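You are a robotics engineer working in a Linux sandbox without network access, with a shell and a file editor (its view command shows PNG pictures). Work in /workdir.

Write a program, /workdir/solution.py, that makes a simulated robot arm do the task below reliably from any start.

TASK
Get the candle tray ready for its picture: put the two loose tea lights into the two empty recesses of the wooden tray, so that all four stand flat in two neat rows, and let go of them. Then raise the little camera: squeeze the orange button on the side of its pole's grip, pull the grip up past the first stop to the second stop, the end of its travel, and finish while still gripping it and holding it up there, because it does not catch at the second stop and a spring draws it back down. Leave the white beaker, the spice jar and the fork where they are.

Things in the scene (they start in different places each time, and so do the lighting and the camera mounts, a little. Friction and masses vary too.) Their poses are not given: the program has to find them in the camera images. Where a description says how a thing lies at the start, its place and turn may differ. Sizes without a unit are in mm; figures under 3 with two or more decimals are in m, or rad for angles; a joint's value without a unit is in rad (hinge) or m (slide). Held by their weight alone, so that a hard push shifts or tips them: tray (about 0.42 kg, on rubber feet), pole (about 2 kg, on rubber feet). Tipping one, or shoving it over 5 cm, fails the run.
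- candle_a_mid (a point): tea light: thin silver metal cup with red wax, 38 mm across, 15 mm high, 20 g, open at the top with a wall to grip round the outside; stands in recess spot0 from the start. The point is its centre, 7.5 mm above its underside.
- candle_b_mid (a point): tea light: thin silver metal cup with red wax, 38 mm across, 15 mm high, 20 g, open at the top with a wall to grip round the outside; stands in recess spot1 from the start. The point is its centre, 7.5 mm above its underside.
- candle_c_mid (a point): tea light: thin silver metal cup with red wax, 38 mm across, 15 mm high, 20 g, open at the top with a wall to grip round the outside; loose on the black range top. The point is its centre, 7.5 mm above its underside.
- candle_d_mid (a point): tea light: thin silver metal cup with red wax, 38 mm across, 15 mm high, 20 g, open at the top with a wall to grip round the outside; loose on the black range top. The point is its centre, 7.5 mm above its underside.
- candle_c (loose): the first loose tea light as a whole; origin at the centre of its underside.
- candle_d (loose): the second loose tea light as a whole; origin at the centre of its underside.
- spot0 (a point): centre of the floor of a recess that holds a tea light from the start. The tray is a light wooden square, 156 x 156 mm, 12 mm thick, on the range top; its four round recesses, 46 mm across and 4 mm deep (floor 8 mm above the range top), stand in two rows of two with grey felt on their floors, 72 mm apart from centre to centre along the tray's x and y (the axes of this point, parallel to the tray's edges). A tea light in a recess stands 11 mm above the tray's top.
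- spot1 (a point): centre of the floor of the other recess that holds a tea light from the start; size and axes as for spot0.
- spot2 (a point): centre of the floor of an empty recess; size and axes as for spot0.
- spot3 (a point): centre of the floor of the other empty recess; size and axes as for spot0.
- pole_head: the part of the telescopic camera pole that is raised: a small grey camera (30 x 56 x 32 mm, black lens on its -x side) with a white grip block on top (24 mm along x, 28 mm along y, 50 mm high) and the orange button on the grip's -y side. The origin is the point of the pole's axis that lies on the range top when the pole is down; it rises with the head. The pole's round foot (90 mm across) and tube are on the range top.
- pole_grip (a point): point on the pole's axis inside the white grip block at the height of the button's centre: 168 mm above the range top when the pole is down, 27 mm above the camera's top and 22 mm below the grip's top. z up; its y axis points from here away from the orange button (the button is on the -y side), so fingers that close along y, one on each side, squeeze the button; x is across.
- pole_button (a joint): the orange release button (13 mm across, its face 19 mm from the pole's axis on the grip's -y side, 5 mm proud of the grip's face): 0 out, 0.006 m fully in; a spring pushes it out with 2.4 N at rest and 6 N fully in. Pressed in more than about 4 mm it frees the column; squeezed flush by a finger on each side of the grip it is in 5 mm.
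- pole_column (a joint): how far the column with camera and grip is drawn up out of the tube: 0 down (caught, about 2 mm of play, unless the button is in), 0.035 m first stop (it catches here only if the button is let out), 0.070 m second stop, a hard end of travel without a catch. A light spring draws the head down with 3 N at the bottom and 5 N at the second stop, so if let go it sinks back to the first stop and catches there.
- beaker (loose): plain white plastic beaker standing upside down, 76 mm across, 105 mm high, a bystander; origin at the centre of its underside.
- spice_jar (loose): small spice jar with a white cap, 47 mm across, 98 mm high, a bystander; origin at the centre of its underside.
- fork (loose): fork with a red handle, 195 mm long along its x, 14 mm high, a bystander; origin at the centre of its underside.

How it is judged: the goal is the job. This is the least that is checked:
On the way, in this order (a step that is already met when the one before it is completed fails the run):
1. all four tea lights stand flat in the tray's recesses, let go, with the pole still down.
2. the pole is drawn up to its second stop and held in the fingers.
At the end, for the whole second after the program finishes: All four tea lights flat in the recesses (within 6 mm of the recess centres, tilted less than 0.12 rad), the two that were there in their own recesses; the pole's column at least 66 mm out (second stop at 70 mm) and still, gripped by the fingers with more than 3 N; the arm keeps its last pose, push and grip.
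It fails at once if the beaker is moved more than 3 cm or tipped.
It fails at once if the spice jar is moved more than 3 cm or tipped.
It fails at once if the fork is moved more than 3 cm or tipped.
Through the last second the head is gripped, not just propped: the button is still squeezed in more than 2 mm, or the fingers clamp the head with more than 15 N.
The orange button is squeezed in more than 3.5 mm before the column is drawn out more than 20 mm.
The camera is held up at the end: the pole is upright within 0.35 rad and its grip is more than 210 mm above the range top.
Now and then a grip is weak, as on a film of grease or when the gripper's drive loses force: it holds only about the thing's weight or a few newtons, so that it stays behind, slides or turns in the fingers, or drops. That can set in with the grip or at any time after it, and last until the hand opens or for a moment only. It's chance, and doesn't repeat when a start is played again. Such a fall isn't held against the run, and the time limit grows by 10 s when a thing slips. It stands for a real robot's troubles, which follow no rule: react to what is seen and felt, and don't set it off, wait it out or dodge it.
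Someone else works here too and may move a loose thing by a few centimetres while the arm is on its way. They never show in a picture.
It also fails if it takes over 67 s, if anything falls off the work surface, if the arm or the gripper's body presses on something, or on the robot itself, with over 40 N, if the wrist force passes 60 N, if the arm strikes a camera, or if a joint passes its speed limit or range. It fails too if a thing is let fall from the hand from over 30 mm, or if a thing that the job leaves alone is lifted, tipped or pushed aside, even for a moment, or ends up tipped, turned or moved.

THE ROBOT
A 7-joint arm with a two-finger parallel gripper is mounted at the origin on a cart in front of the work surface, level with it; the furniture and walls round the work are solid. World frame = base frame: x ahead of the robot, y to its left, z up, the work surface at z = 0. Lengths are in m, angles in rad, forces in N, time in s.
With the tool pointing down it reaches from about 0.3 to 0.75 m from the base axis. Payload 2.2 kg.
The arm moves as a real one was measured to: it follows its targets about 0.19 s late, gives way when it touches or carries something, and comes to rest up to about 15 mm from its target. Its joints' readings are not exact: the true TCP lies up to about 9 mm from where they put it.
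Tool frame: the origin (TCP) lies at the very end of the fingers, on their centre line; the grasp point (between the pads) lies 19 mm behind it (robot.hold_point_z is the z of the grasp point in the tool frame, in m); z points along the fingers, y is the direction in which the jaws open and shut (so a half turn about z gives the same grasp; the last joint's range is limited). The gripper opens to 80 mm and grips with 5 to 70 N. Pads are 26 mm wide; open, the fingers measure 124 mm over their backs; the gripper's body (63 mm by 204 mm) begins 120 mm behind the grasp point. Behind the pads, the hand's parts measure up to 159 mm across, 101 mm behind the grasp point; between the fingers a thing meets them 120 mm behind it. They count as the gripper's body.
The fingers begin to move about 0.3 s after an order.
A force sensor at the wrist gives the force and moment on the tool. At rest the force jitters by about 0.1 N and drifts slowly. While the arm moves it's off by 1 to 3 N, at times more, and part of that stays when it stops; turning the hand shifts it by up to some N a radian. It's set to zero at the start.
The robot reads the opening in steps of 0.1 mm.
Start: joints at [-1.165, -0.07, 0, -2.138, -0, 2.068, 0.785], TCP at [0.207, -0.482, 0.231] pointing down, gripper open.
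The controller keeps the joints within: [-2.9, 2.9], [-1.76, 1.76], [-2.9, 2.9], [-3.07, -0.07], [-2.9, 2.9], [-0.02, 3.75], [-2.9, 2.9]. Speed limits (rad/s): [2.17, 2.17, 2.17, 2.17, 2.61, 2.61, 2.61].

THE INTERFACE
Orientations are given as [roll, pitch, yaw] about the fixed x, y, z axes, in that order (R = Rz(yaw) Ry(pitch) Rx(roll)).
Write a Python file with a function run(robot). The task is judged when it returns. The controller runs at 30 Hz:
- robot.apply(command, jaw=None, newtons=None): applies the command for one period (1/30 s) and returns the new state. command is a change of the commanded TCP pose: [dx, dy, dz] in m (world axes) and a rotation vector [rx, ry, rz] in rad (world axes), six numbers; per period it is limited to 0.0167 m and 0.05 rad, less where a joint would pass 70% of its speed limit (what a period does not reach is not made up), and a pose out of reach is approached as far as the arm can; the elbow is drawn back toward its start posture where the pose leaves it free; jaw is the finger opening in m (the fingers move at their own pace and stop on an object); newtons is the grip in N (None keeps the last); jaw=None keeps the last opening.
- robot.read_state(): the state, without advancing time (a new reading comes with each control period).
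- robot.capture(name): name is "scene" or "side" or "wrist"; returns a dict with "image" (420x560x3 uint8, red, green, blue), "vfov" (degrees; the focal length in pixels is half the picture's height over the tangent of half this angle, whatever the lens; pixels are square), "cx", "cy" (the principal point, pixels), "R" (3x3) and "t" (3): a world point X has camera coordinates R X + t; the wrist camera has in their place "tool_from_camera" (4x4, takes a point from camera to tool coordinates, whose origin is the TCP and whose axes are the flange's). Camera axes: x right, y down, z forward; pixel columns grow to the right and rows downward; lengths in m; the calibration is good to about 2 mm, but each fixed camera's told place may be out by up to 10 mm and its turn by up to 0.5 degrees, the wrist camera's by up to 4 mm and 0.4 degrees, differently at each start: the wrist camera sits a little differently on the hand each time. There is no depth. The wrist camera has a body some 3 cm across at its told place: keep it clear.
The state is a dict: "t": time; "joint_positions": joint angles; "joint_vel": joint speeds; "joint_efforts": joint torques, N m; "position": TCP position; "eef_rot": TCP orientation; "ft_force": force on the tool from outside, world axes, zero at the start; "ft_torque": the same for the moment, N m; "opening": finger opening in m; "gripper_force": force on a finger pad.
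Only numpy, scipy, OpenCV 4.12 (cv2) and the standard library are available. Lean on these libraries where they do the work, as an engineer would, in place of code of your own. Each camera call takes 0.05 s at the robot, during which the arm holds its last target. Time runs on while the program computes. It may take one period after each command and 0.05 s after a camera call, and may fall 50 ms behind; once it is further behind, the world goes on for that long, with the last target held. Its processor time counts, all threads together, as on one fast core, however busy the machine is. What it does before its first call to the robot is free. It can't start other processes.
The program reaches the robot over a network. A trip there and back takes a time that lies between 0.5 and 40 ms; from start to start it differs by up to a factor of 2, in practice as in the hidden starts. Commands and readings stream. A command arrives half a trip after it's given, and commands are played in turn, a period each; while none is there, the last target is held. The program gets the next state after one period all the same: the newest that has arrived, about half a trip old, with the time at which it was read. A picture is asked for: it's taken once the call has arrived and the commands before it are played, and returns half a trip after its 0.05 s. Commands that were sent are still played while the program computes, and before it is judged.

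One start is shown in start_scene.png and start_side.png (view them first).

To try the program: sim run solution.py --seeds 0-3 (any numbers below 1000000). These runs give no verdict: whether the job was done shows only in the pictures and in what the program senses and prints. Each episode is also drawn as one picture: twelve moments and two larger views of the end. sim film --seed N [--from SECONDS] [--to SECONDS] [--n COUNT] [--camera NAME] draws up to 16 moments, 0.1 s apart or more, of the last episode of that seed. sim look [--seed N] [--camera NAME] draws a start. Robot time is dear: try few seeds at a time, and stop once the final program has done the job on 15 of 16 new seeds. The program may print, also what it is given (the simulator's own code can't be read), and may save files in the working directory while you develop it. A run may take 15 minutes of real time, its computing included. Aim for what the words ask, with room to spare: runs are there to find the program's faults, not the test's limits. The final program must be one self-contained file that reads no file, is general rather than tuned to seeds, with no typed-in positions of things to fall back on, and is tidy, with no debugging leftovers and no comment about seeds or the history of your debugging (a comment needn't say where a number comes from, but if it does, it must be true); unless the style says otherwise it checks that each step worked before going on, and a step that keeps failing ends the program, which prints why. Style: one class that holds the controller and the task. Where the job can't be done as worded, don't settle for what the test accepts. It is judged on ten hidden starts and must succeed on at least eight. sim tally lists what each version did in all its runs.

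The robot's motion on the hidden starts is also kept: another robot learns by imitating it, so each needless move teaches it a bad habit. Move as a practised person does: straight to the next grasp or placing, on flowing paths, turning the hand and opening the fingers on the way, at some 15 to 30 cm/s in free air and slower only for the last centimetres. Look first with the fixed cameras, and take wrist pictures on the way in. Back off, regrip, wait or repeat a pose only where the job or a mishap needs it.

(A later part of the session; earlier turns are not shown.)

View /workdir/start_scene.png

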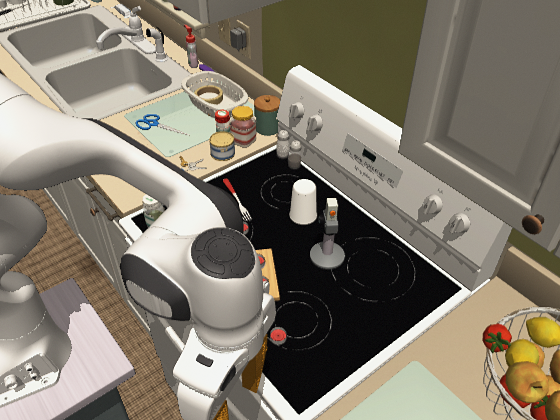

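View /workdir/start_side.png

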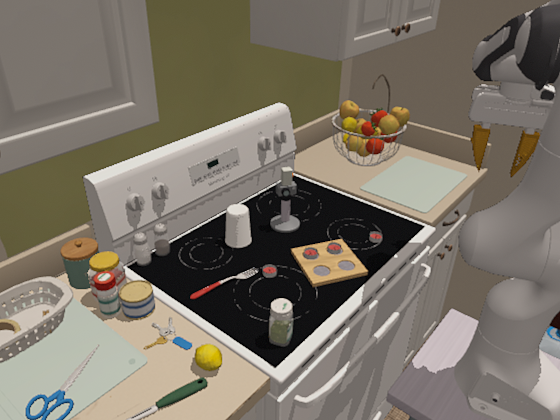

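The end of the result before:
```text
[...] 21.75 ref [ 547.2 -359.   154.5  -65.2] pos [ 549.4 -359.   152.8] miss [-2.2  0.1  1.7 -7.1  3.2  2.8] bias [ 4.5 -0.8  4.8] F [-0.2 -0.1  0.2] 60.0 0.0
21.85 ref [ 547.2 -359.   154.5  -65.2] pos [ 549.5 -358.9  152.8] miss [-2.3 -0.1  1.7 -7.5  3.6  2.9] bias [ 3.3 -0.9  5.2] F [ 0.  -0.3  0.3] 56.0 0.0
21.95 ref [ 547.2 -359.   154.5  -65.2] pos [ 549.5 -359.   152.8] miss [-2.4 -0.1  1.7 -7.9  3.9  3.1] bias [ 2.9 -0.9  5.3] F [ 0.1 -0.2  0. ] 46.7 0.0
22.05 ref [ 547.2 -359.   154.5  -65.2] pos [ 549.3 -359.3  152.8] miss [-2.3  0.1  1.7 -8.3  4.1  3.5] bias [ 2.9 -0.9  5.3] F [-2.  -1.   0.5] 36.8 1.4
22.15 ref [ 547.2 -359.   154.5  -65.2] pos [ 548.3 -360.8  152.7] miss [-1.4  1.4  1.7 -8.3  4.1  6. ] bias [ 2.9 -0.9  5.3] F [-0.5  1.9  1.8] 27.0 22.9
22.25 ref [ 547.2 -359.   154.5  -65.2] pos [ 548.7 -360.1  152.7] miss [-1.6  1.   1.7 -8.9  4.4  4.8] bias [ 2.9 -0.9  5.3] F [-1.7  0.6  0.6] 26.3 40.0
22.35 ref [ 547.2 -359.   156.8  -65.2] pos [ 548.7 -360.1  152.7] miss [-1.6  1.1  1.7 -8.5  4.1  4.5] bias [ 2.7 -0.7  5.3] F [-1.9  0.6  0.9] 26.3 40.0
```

```bash
cd /workdir; cat > dev/arm.py <<'E'
"""Offline arm model, fitted to recorded runs."""
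import pickle,numpy as np,sys
from scipy.spatial.transform import Rotation as Ro
from dyn import DH,load
MASS=[4.97,.65,3.23,3.59,1.23,1.67,1.7];COM=[(0,0,-.05),(0,-.03,0),(.028,.039,-.067),(-.053,.104,.027),(-.012,.041,-.038),(.06,-.014,-.01),(0,0,.13)]
INER=[.03,.02,.03,.025,.025,.004,.008]
Q0=np.array([-1.165,-.07,0,-2.138,0,2.068,.785])
def kin(q,dyn=False):
    T=np.eye(4);ax=[];o=[];cm=[]
    for (a,d,al),t,c0 in zip(DH,q,COM):
        ca,sa=np.cos(al*np.pi/2),np.sin(al*np.pi/2);c,s=np.cos(t),np.sin(t)
        T=T@np.array([[c,-s,0,a],[s*ca,c*ca,-sa,-sa*d],[s*sa,c*sa,ca,ca*d],[0,0,0,1]]);ax.append(T[:3,2]);o.append(T[:3,3]);cm.append(T[:3,:3]@c0+T[:3,3])
    ax=np.array(ax);o=np.array(o);p=T[:3,3]+.312*T[:3,2];R=T[:3,:3]@Ro.from_euler('z',-np.pi/4).as_matrix()
    J=np.vstack([np.cross(ax,p-o).T,ax.T])
    if not dyn: return p,R,J
    Jf=np.vstack([np.cross(ax,T[:3,3]+.107*T[:3,2]-o).T,ax.T]);M=np.zeros((7,7))
    for i in range(7):
        v=np.cross(ax[:i+1],cm[i]-o[:i+1]);M[:i+1,:i+1]+=MASS[i]*v@v.T+INER[i]*ax[:i+1]@ax[:i+1].T
    return p,R,J,Jf,M
def ik(q,p,R,k):
    J=kin(q)[2];q=q+k*(np.eye(7)-np.linalg.pinv(J)@J)@(Q0-q)
    for _ in range(2):
        a,b,J=kin(q);q=q+np.linalg.pinv(J)@np.r_[p-a,Ro.from_matrix(R@b.T).as_rotvec()]
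    return q
P0=dict(kq=[40,30,50,25,35,25,10],dq=[4,6,5,5,3,2,1],kx=[400,15],dx=[37,2],fr=[.8,.8,.6,.8,.5,.4,.3],arm=[.3,.3,.3,.3,.1,.1,.1],tau=[.03],vs=[.003])
X0=np.log(np.concatenate(list(P0.values())));X0=np.r_[X0,0]
def unpack(X):
    E=np.exp(X);out={};i=0
    for k,v in P0.items(): out[k]=E[...,i:i+len(v)];i+=len(v)
    out['load']=X[...,-1:];return out
def mats(P,Jf,M):
    I=np.eye(7);A=Jf[:3].T@Jf[:3];B=Jf[3:].T@Jf[3:]
    K=P['kq'][...,None]*I+P['kx'][...,0,None,None]*A+P['kx'][...,1,None,None]*B
    D=P['dq'][...,None]*I+P['dx'][...,0,None,None]*A+P['dx'][...,1,None,None]*B
    return K,D,M+P['arm'][...,None]*I,P['load']*Jf[2]
def step(P,K,D,M,g,q,v,u,qd,h,ext=0):
    u=u+(qd-u)*(1-np.exp(-h/P['tau']))
    rhs=(M@v[...,None])[...,0]+h*((K@(u-q)[...,None])[...,0]+g+ext);A=M+h*D;w=v
    for _ in range(2):
        w=np.linalg.solve(A+h*(P['fr']/np.sqrt(w*w+P['vs']**2))[...,None]*np.eye(7),rhs[...,None])[...,0]
    return q+h*w,w,u
if __name__=='__main__':
    np.set_printoptions(precision=3,suppress=True,linewidth=200)
    keys=sys.argv[1:];runs=[]
    rows=load(keys[0]);print(kin(rows[0][3]['joint_positions'])[1]-Ro.from_euler('xyz',rows[0][3]['eef_rot']).as_matrix())
    best=None
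    for k in (.01,.02,.035,.05,.1,.2):
        q=Q0.copy();e=[]
        for t,p,R,s in rows: q=ik(q,p,R.as_matrix(),k);e.append(q[2])
        err=np.std(np.array(e)[:-8]-[r[3]['joint_positions'][2] for r in rows[8:]]);print(k,err)
        if best is None or err<best[0]: best=(err,k)
    k=best[1];N=10**9
    for key in keys:
        rows=load(key);rows=[r for r in rows if r[0]<rows[-1][0]-2.6];q=Q0.copy();R=[]
        for t,p,Rm,s in rows:
            q=ik(q,p,Rm.as_matrix(),k);_,_,J,Jf,M=kin(s['joint_positions'],True);R.append((t,q,np.array(s['joint_positions']),J,Jf,M,np.array(s['ft_force']),s['position'][2]))
        runs.append(R)
    def simulate(X,R,DELAY):
        P=unpack(X);q=np.tile(R[0][2],(len(X),1));v=q*0;u=q.copy();out=[];T=np.array([r[0] for r in R]);h=1/120;t=T[0]
        for i,(ti,_,qm,J,Jf,M,F,z) in enumerate(R):
            K,D,Mm,g=mats(P,Jf,M);ext=J[:3].T@F if z<.02 and np.linalg.norm(F)>2 else 0
            for _ in range(int(round((ti-t)/h))):
                t+=h;j=np.searchsorted(T,t-DELAY-1e-3);q,v,u=step(P,K,D,Mm,g,q,v,u,R[min(j,len(R)-1)][1],h,ext)
            e=(q-qm)@J.T;out.append(np.c_[e[:,:3]*1e3,e[:,3:]*200,(q-qm)*30])
        return np.stack(out,1)
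    from multiprocessing import Pool
    X=X0.copy();DELAY=1/30;lam=1.
    def one(a): return simulate(a[0],runs[a[1]],DELAY)
    with Pool(4) as pool:
      f=lambda XX:np.concatenate(pool.map(one,[(XX,i) for i in range(len(runs))]),1)
      for it in range(14):
        r=f(np.vstack([X,X+.02*np.eye(len(X))]));print(it,r[0].std(0)[:6]);r=r.reshape(len(r),-1);Jm=(r[1:]-r[0]).T/.02
        C=[X-np.linalg.solve(Jm.T@Jm+(l+30)*np.eye(len(X)),Jm.T@r[0]+30*(X-X0)) for l in (0,30,300,3000,30000)]
        c=(f(np.array(C))**2).sum((1,2));X=C[np.nanargmin(c)]
    print(unpack(X));pickle.dump((X,k),open('data/arm.pkl','wb'))
E
OMP_NUM_THREADS=1 OPENBLAS_NUM_THREADS=1 python3 dev/arm.py db22df1f 5cb23768 be375b2c 7f20bf50
```

```text
[[ 0.  0. -0.]
 [ 0. -0. -0.]
 [ 0. -0. -0.]]
0.01 0.11160253522090469
0.02 0.09850463503076405
0.035 0.10068077352057553
0.05 0.10556644131609738
0.1 0.11498852466308464
0.2 0.1201033582677091
0 [ 7.821  7.898 12.554  3.911  4.818  4.141]
1 [6.035 4.675 9.81  3.309 4.534 1.652]
2 [5.908 3.83  9.488 3.23  4.475 1.388]
3 [5.898 3.675 9.365 3.178 4.455 1.364]
4 [5.737 3.579 9.272 3.038 4.437 1.452]
5 [5.63  3.484 9.21  3.003 4.379 1.651]
6 [5.629 3.441 9.235 2.962 4.349 1.521]
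7 [5.58  3.745 9.503 3.058 4.336 1.363]
8 [5.87  5.329 9.678 3.224 4.408 1.333]
9 [5.645 3.428 9.642 2.61  4.409 1.472]
10 [5.728 3.43  9.6   2.512 4.457 1.6  ]
11 [5.687 3.316 9.539 2.553 4.446 1.766]
12 [5.704 4.219 9.428 2.964 4.407 1.833]
13 [5.566 3.665 9.385 2.925 4.373 1.867]
{'kq': array([     0.001,     78.375,      0.001, 106577.254,      0.021,     90.09 ,      0.008]), 'dq': array([    1.259,     9.641,     7.318, 13393.083,     1.319,    17.128,     0.019]), 'kx': array([830.012,  34.887]), 'dx': array([98.135,  5.594]), 'fr': array([   0.009,    6.007,    0.01 , 3407.272,    0.525,    0.524,    0.013]), 'arm': array([   3.281,    0.01 ,    0.727, 1536.54 ,    0.03 ,    0.654,    0.043]), 'tau': array([0.074]), 'vs': array([0.005]), 'load': array([7.769])}
```

```bash
cd /workdir; cat > dev/an7.py <<'E'
from arm import *
np.set_printoptions(precision=3,suppress=True,linewidth=200)
rows=load('db22df1f');qs={k:Q0.copy() for k in (0,.01,.05)}
for i,(t,p,R,s) in enumerate(rows):
    for k in qs: qs[k]=ik(qs[k],p,R.as_matrix(),k)
    if i%20==0: print('%.1f'%t,s['joint_positions'],*[qs[k][[0,1,2,3]] for k in qs],(kin(s['joint_positions'])[0]-s['position'])*1e3,(p-s['position'])*1e3)
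E
PYTHONPATH=dev python3 dev/an7.py
```

```text
Traceback (most recent call last):
  File "/workdir/dev/an7.py", line 1, in <module>
    from arm import *
  File "/workdir/dev/arm.py", line 4, in <module>
    from dyn import DH,load
  File "/workdir/dev/dyn.py", line 1, in <module>
    import pickle,numpy as np,cv2,sys
ModuleNotFoundError: No module named 'cv2'
```

```bash
cd /workdir; echo $PYTHONPATH; python3 dev/an7.py
```

```text
0.6 [-1.165 -0.069  0.    -2.14   0.     2.068  0.785] [-1.165 -0.073  0.001 -2.146] [-1.165 -0.073  0.001 -2.146] [-1.165 -0.073  0.001 -2.146] [ 0.    -0.001  0.3  ] [ 0.362  0.6   -0.194]
1.2 [-1.1   -0.147  0.066 -2.279  0.003  2.104  0.879] [-1.052 -0.29   0.128 -2.44 ] [-1.053 -0.29   0.128 -2.44 ] [-1.054 -0.29   0.129 -2.44 ] [ 0.006 -0.006  0.3  ] [23.105 61.345 -2.807]
1.9 [-0.868 -0.382  0.23  -2.566  0.095  2.172  1.061] [-0.831 -0.446  0.342 -2.633] [-0.832 -0.447  0.343 -2.633] [-0.834 -0.447  0.345 -2.633] [ 0.006 -0.002  0.3  ] [23.362 54.848 -6.118]
2.6 [-0.571 -0.393  0.406 -2.625  0.166  2.258  1.293] [-0.651 -0.328  0.622 -2.577] [-0.651 -0.328  0.622 -2.578] [-0.647 -0.327  0.618 -2.578] [0.    0.007 0.3  ] [ 30.719  56.5   -13.571]
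3.4 [-0.35  -0.015  0.537 -2.433 -0.018  2.427  1.516] [-0.62   0.16   0.815 -2.351] [-0.603  0.158  0.797 -2.351] [-0.548  0.149  0.743 -2.352] [-0.003  0.005  0.3  ] [ 25.521  15.504 -24.876]
4.3 [-0.215  0.268  0.413 -2.323 -0.182  2.557  1.281] [-0.533  0.373  0.717 -2.3  ] [-0.478  0.356  0.664 -2.303] [-0.362  0.328  0.552 -2.308] [ 0.002 -0.002  0.3  ] [ 7.393  0.837 -9.797]
5.0 [-0.125  0.311  0.321 -2.329 -0.193  2.615  1.252] [-0.516  0.388  0.691 -2.325] [-0.425  0.361  0.604 -2.331] [-0.296  0.333  0.482 -2.337] [0.001 0.    0.3  ] [ 1.749 -0.179 -0.48 ]
5.6 [-0.06   0.309  0.259 -2.332 -0.182  2.626  1.237] [-0.546  0.349  0.724 -2.349] [-0.418  0.315  0.602 -2.356] [-0.298  0.292  0.488 -2.36 ] [-0.001  0.003  0.3  ] [-4.451  1.662 11.767]
6.4 [-0.063  0.109  0.171 -2.319 -0.05   2.449  1.046] [-0.771  0.191  0.813 -2.257] [-0.581  0.161  0.621 -2.259] [-0.491  0.152  0.531 -2.259] [-0.008  0.003  0.3  ] [ 12.832 -33.928   7.078]
7.2 [-0.204  0.294  0.038 -2.067 -0.027  2.366  0.755] [-0.798  0.458  0.654 -1.991] [-0.633  0.413  0.476 -1.998] [-0.571  0.401  0.411 -1.999] [-0.001  0.003  0.3  ] [ 12.577  -4.977 -17.966]
8.0 [-0.21   0.43   0.032 -2.015 -0.019  2.434  0.736] [-0.762  0.543  0.599 -2.   ] [-0.593  0.494  0.422 -2.009] [-0.535  0.482  0.361 -2.011] [ 0.003 -0.001  0.3  ] [ 6.208 -0.412 -9.165]
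8.7 [-0.21   0.451  0.031 -2.031 -0.018  2.48   0.736] [-0.768  0.524  0.6   -2.04 ] [-0.582  0.472  0.407 -2.05 ] [-0.529  0.462  0.354 -2.052] [ 0.    -0.001  0.3  ] [-0.989  2.058  2.739]
9.5 [-0.208  0.45   0.031 -2.033 -0.015  2.484  0.736] [-0.805  0.455  0.636 -2.086] [-0.594  0.401  0.419 -2.095] [-0.549  0.394  0.373 -2.096] [-0.001 -0.001  0.3  ] [-13.026   2.231  22.778]
10.1 [-0.097  0.252  0.029 -2.088 -0.012  2.36   1.126] [-0.671  0.259  0.692 -2.113] [-0.439  0.223  0.45  -2.116] [-0.416  0.22   0.427 -2.116] [-0.006  0.001  0.3  ] [-13.703  42.691  13.4  ]
10.9 [ 0.105  0.201  0.029 -2.092 -0.012  2.297  2.126] [-0.418  0.275  0.664 -2.052] [-0.22   0.242  0.454 -2.054] [-0.219  0.242  0.454 -2.054] [-0.001  0.001  0.3  ] [-2.148 52.293  3.829]
11.7 [ 0.244  0.374  0.035 -2.021 -0.012  2.378  2.587] [-0.252  0.508  0.568 -1.983] [-0.074  0.463  0.381 -1.99 ] [-0.016  0.454  0.32  -1.992] [ 0.005 -0.     0.3  ] [ 12.447  13.806 -19.271]
12.5 [ 0.258  0.469  0.035 -2.011 -0.012  2.478  2.604] [-0.224  0.555  0.529 -1.999] [-0.018  0.505  0.316 -2.01 ] [ 0.087  0.491  0.209 -2.013] [ 0.001 -0.002  0.3  ] [ 5.902  0.092 -4.907]
13.2 [ 0.266  0.48   0.027 -2.018 -0.012  2.497  2.604] [-0.224  0.54   0.528 -2.022] [ 0.016  0.487  0.282 -2.034] [ 0.123  0.475  0.173 -2.037] [ 0.001 -0.001  0.3  ] [ 2.056 -0.557  2.399]
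13.8 [ 0.27   0.396  0.021 -2.045 -0.012  2.461  2.604] [-0.365  0.338  0.621 -2.097] [-0.058  0.289  0.304 -2.103] [ 0.003  0.284  0.241 -2.104] [-0.006 -0.002  0.3  ] [ -9.931 -36.874  41.257]
14.5 [ 0.083  0.221 -0.069 -2.149 -0.012  2.386  2.189] [-0.665  0.216  0.593 -2.17 ] [-0.33   0.185  0.251 -2.172] [-0.374  0.187  0.296 -2.172] [-0.005  0.007  0.3  ] [-11.82  -51.134  11.425]
15.4 [-0.156  0.27  -0.13  -2.105  0.041  2.374  1.725] [-0.779  0.372  0.493 -2.056] [-0.487  0.335  0.189 -2.061] [-0.542  0.339  0.247 -2.06 ] [0.    0.002 0.3  ] [  9.409 -10.552 -16.042]
16.2 [-0.188  0.403 -0.111 -2.069  0.063  2.459  1.693] [-0.747  0.472  0.452 -2.058] [-0.477  0.432  0.179 -2.065] [-0.492  0.433  0.193 -2.065] [0.003 0.    0.3  ] [ 9.206  1.094 -8.765]
16.9 [-0.215  0.429 -0.086 -2.07   0.064  2.494  1.693] [-0.749  0.47   0.45  -2.076] [-0.474  0.429  0.174 -2.084] [-0.467  0.429  0.166 -2.084] [ 0.001 -0.001  0.3  ] [3.9   2.854 0.216]
17.7 [-0.225  0.344 -0.074 -2.095  0.063  2.455  1.693] [-0.832  0.23   0.543 -2.097] [-0.506  0.202  0.206 -2.099] [-0.522  0.203  0.222 -2.099] [-0.006 -0.003  0.3  ] [-11.639  -0.763  70.043]
18.4 [-0.298  0.12  -0.077 -1.9    0.02   2.029  1.519] [-0.93   0.195  0.513 -1.759] [-0.626  0.175  0.183 -1.76 ] [-0.696  0.177  0.258 -1.76 ] [-0.003 -0.001  0.3  ] [ -4.688 -57.278  26.354]
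19.2 [-0.459  0.306 -0.121 -1.632  0.02   1.926  1.282] [-0.957  0.405  0.444 -1.598] [-0.703  0.375  0.14  -1.601] [-0.751  0.378  0.196 -1.601] [0.005 0.003 0.3  ] [  8.479 -15.431 -26.733]
20.0 [-0.48   0.387 -0.112 -1.647  0.037  2.022  1.282] [-0.976  0.367  0.453 -1.712] [-0.715  0.338  0.153 -1.714] [-0.747  0.34   0.189 -1.714] [0.004 0.001 0.3  ] [-2.91   8.687  5.296]
20.7 [-0.502  0.359 -0.09  -1.742  0.039  2.099  1.296] [-0.97   0.395  0.441 -1.745] [-0.719  0.366  0.154 -1.748] [-0.742  0.367  0.181 -1.748] [-0.001 -0.     0.3  ] [ 7.347  1.077 -2.763]
21.4 [-0.517  0.379 -0.074 -1.729  0.039  2.109  1.317] [-0.955  0.439  0.429 -1.699] [-0.715  0.409  0.151 -1.702] [-0.728  0.41   0.166 -1.702] [-0.002 -0.001  0.3  ] [11.132 -4.246 -3.877]
22.1 [-0.527  0.394 -0.064 -1.721  0.039  2.113  1.32 ] [-0.956  0.427  0.429 -1.714] [-0.716  0.398  0.151 -1.717] [-0.724  0.398  0.16  -1.717] [-0.001 -0.002  0.3  ] [ 4.987 -3.356  2.986]
22.7 [-0.534  0.383 -0.057 -1.722  0.033  2.107  1.322] [-0.974  0.333  0.446 -1.712] [-0.722  0.308  0.16  -1.714] [-0.734  0.309  0.173 -1.714] [-0.002 -0.001  0.3  ] [-5.729  4.974 47.943]
23.4 [-0.538  0.322 -0.05  -1.662  0.021  1.99   1.33 ] [-0.966  0.331  0.449 -1.617] [-0.724  0.307  0.167 -1.619] [-0.743  0.308  0.188 -1.619] [-0.002  0.     0.3  ] [-1.542  0.23  27.109]
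24.1 [-0.542  0.327 -0.044 -1.634  0.017  1.958  1.332] [-0.96   0.347  0.448 -1.578] [-0.726  0.322  0.171 -1.58 ] [-0.742  0.323  0.189 -1.58 ] [ 0.    -0.001  0.3  ] [ 0.815 -3.415 26.509]
```

```bash
cd /workdir; python3 - <<'E'
s=open('dev/arm.py').read()
s=s.replace("@(Q0-q)","@((Q0-q)*[0,0,1,0,0,0,0])").replace("j=np.searchsorted(T,t-DELAY-1e-3)","j=max(np.searchsorted(T-1/30,t-DELAY-1e-3)-1,0)").replace("(.01,.02,.035,.05,.1,.2)","(.01,.02,.03,.04,.05,.1)")
open('dev/arm.py','w').write(s)
E
OMP_NUM_THREADS=1 OPENBLAS_NUM_THREADS=1 python3 dev/arm.py db22df1f 5cb23768 be375b2c 7f20bf50
```

```text
[[ 0.  0. -0.]
 [ 0. -0. -0.]
 [ 0. -0. -0.]]
0.01 0.104696657685084
0.02 0.03860134445072742
0.03 0.016851140071989238
0.04 0.044650989821316434
0.05 0.0660762257205938
0.1 0.11707599043927917
0 [4.251 6.528 5.719 1.259 1.512 3.767]
1 [1.226 1.772 1.716 0.476 0.596 1.105]
2 [0.834 0.915 0.959 0.485 0.53  0.51 ]
3 [0.825 0.867 0.88  0.48  0.531 0.481]
4 [0.841 0.873 0.833 0.462 0.526 0.502]
5 [0.81  0.826 0.786 0.446 0.528 0.465]
6 [0.794 0.821 0.789 0.444 0.526 0.474]
7 [0.79  0.821 0.79  0.444 0.525 0.474]
8 [0.789 0.821 0.791 0.444 0.525 0.474]
9 [0.789 0.821 0.791 0.444 0.525 0.474]
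10 [0.789 0.821 0.791 0.444 0.525 0.474]
11 [0.789 0.821 0.791 0.444 0.525 0.474]
12 [0.789 0.821 0.791 0.444 0.525 0.474]
13 [0.789 0.821 0.791 0.444 0.525 0.474]
{'kq': array([28.808, 28.983, 76.433, 29.847, 45.019, 22.575, 11.549]), 'dq': array([4.868, 6.158, 5.601, 5.849, 2.876, 2.145, 1.133]), 'kx': array([369.509,  16.565]), 'dx': array([30.147,  2.204]), 'fr': array([0.563, 0.972, 1.006, 0.751, 1.223, 0.629, 0.382]), 'arm': array([0.118, 0.064, 0.357, 0.243, 0.085, 0.021, 0.083]), 'tau': array([0.09]), 'vs': array([0.001]), 'load': array([-1.374])}
```

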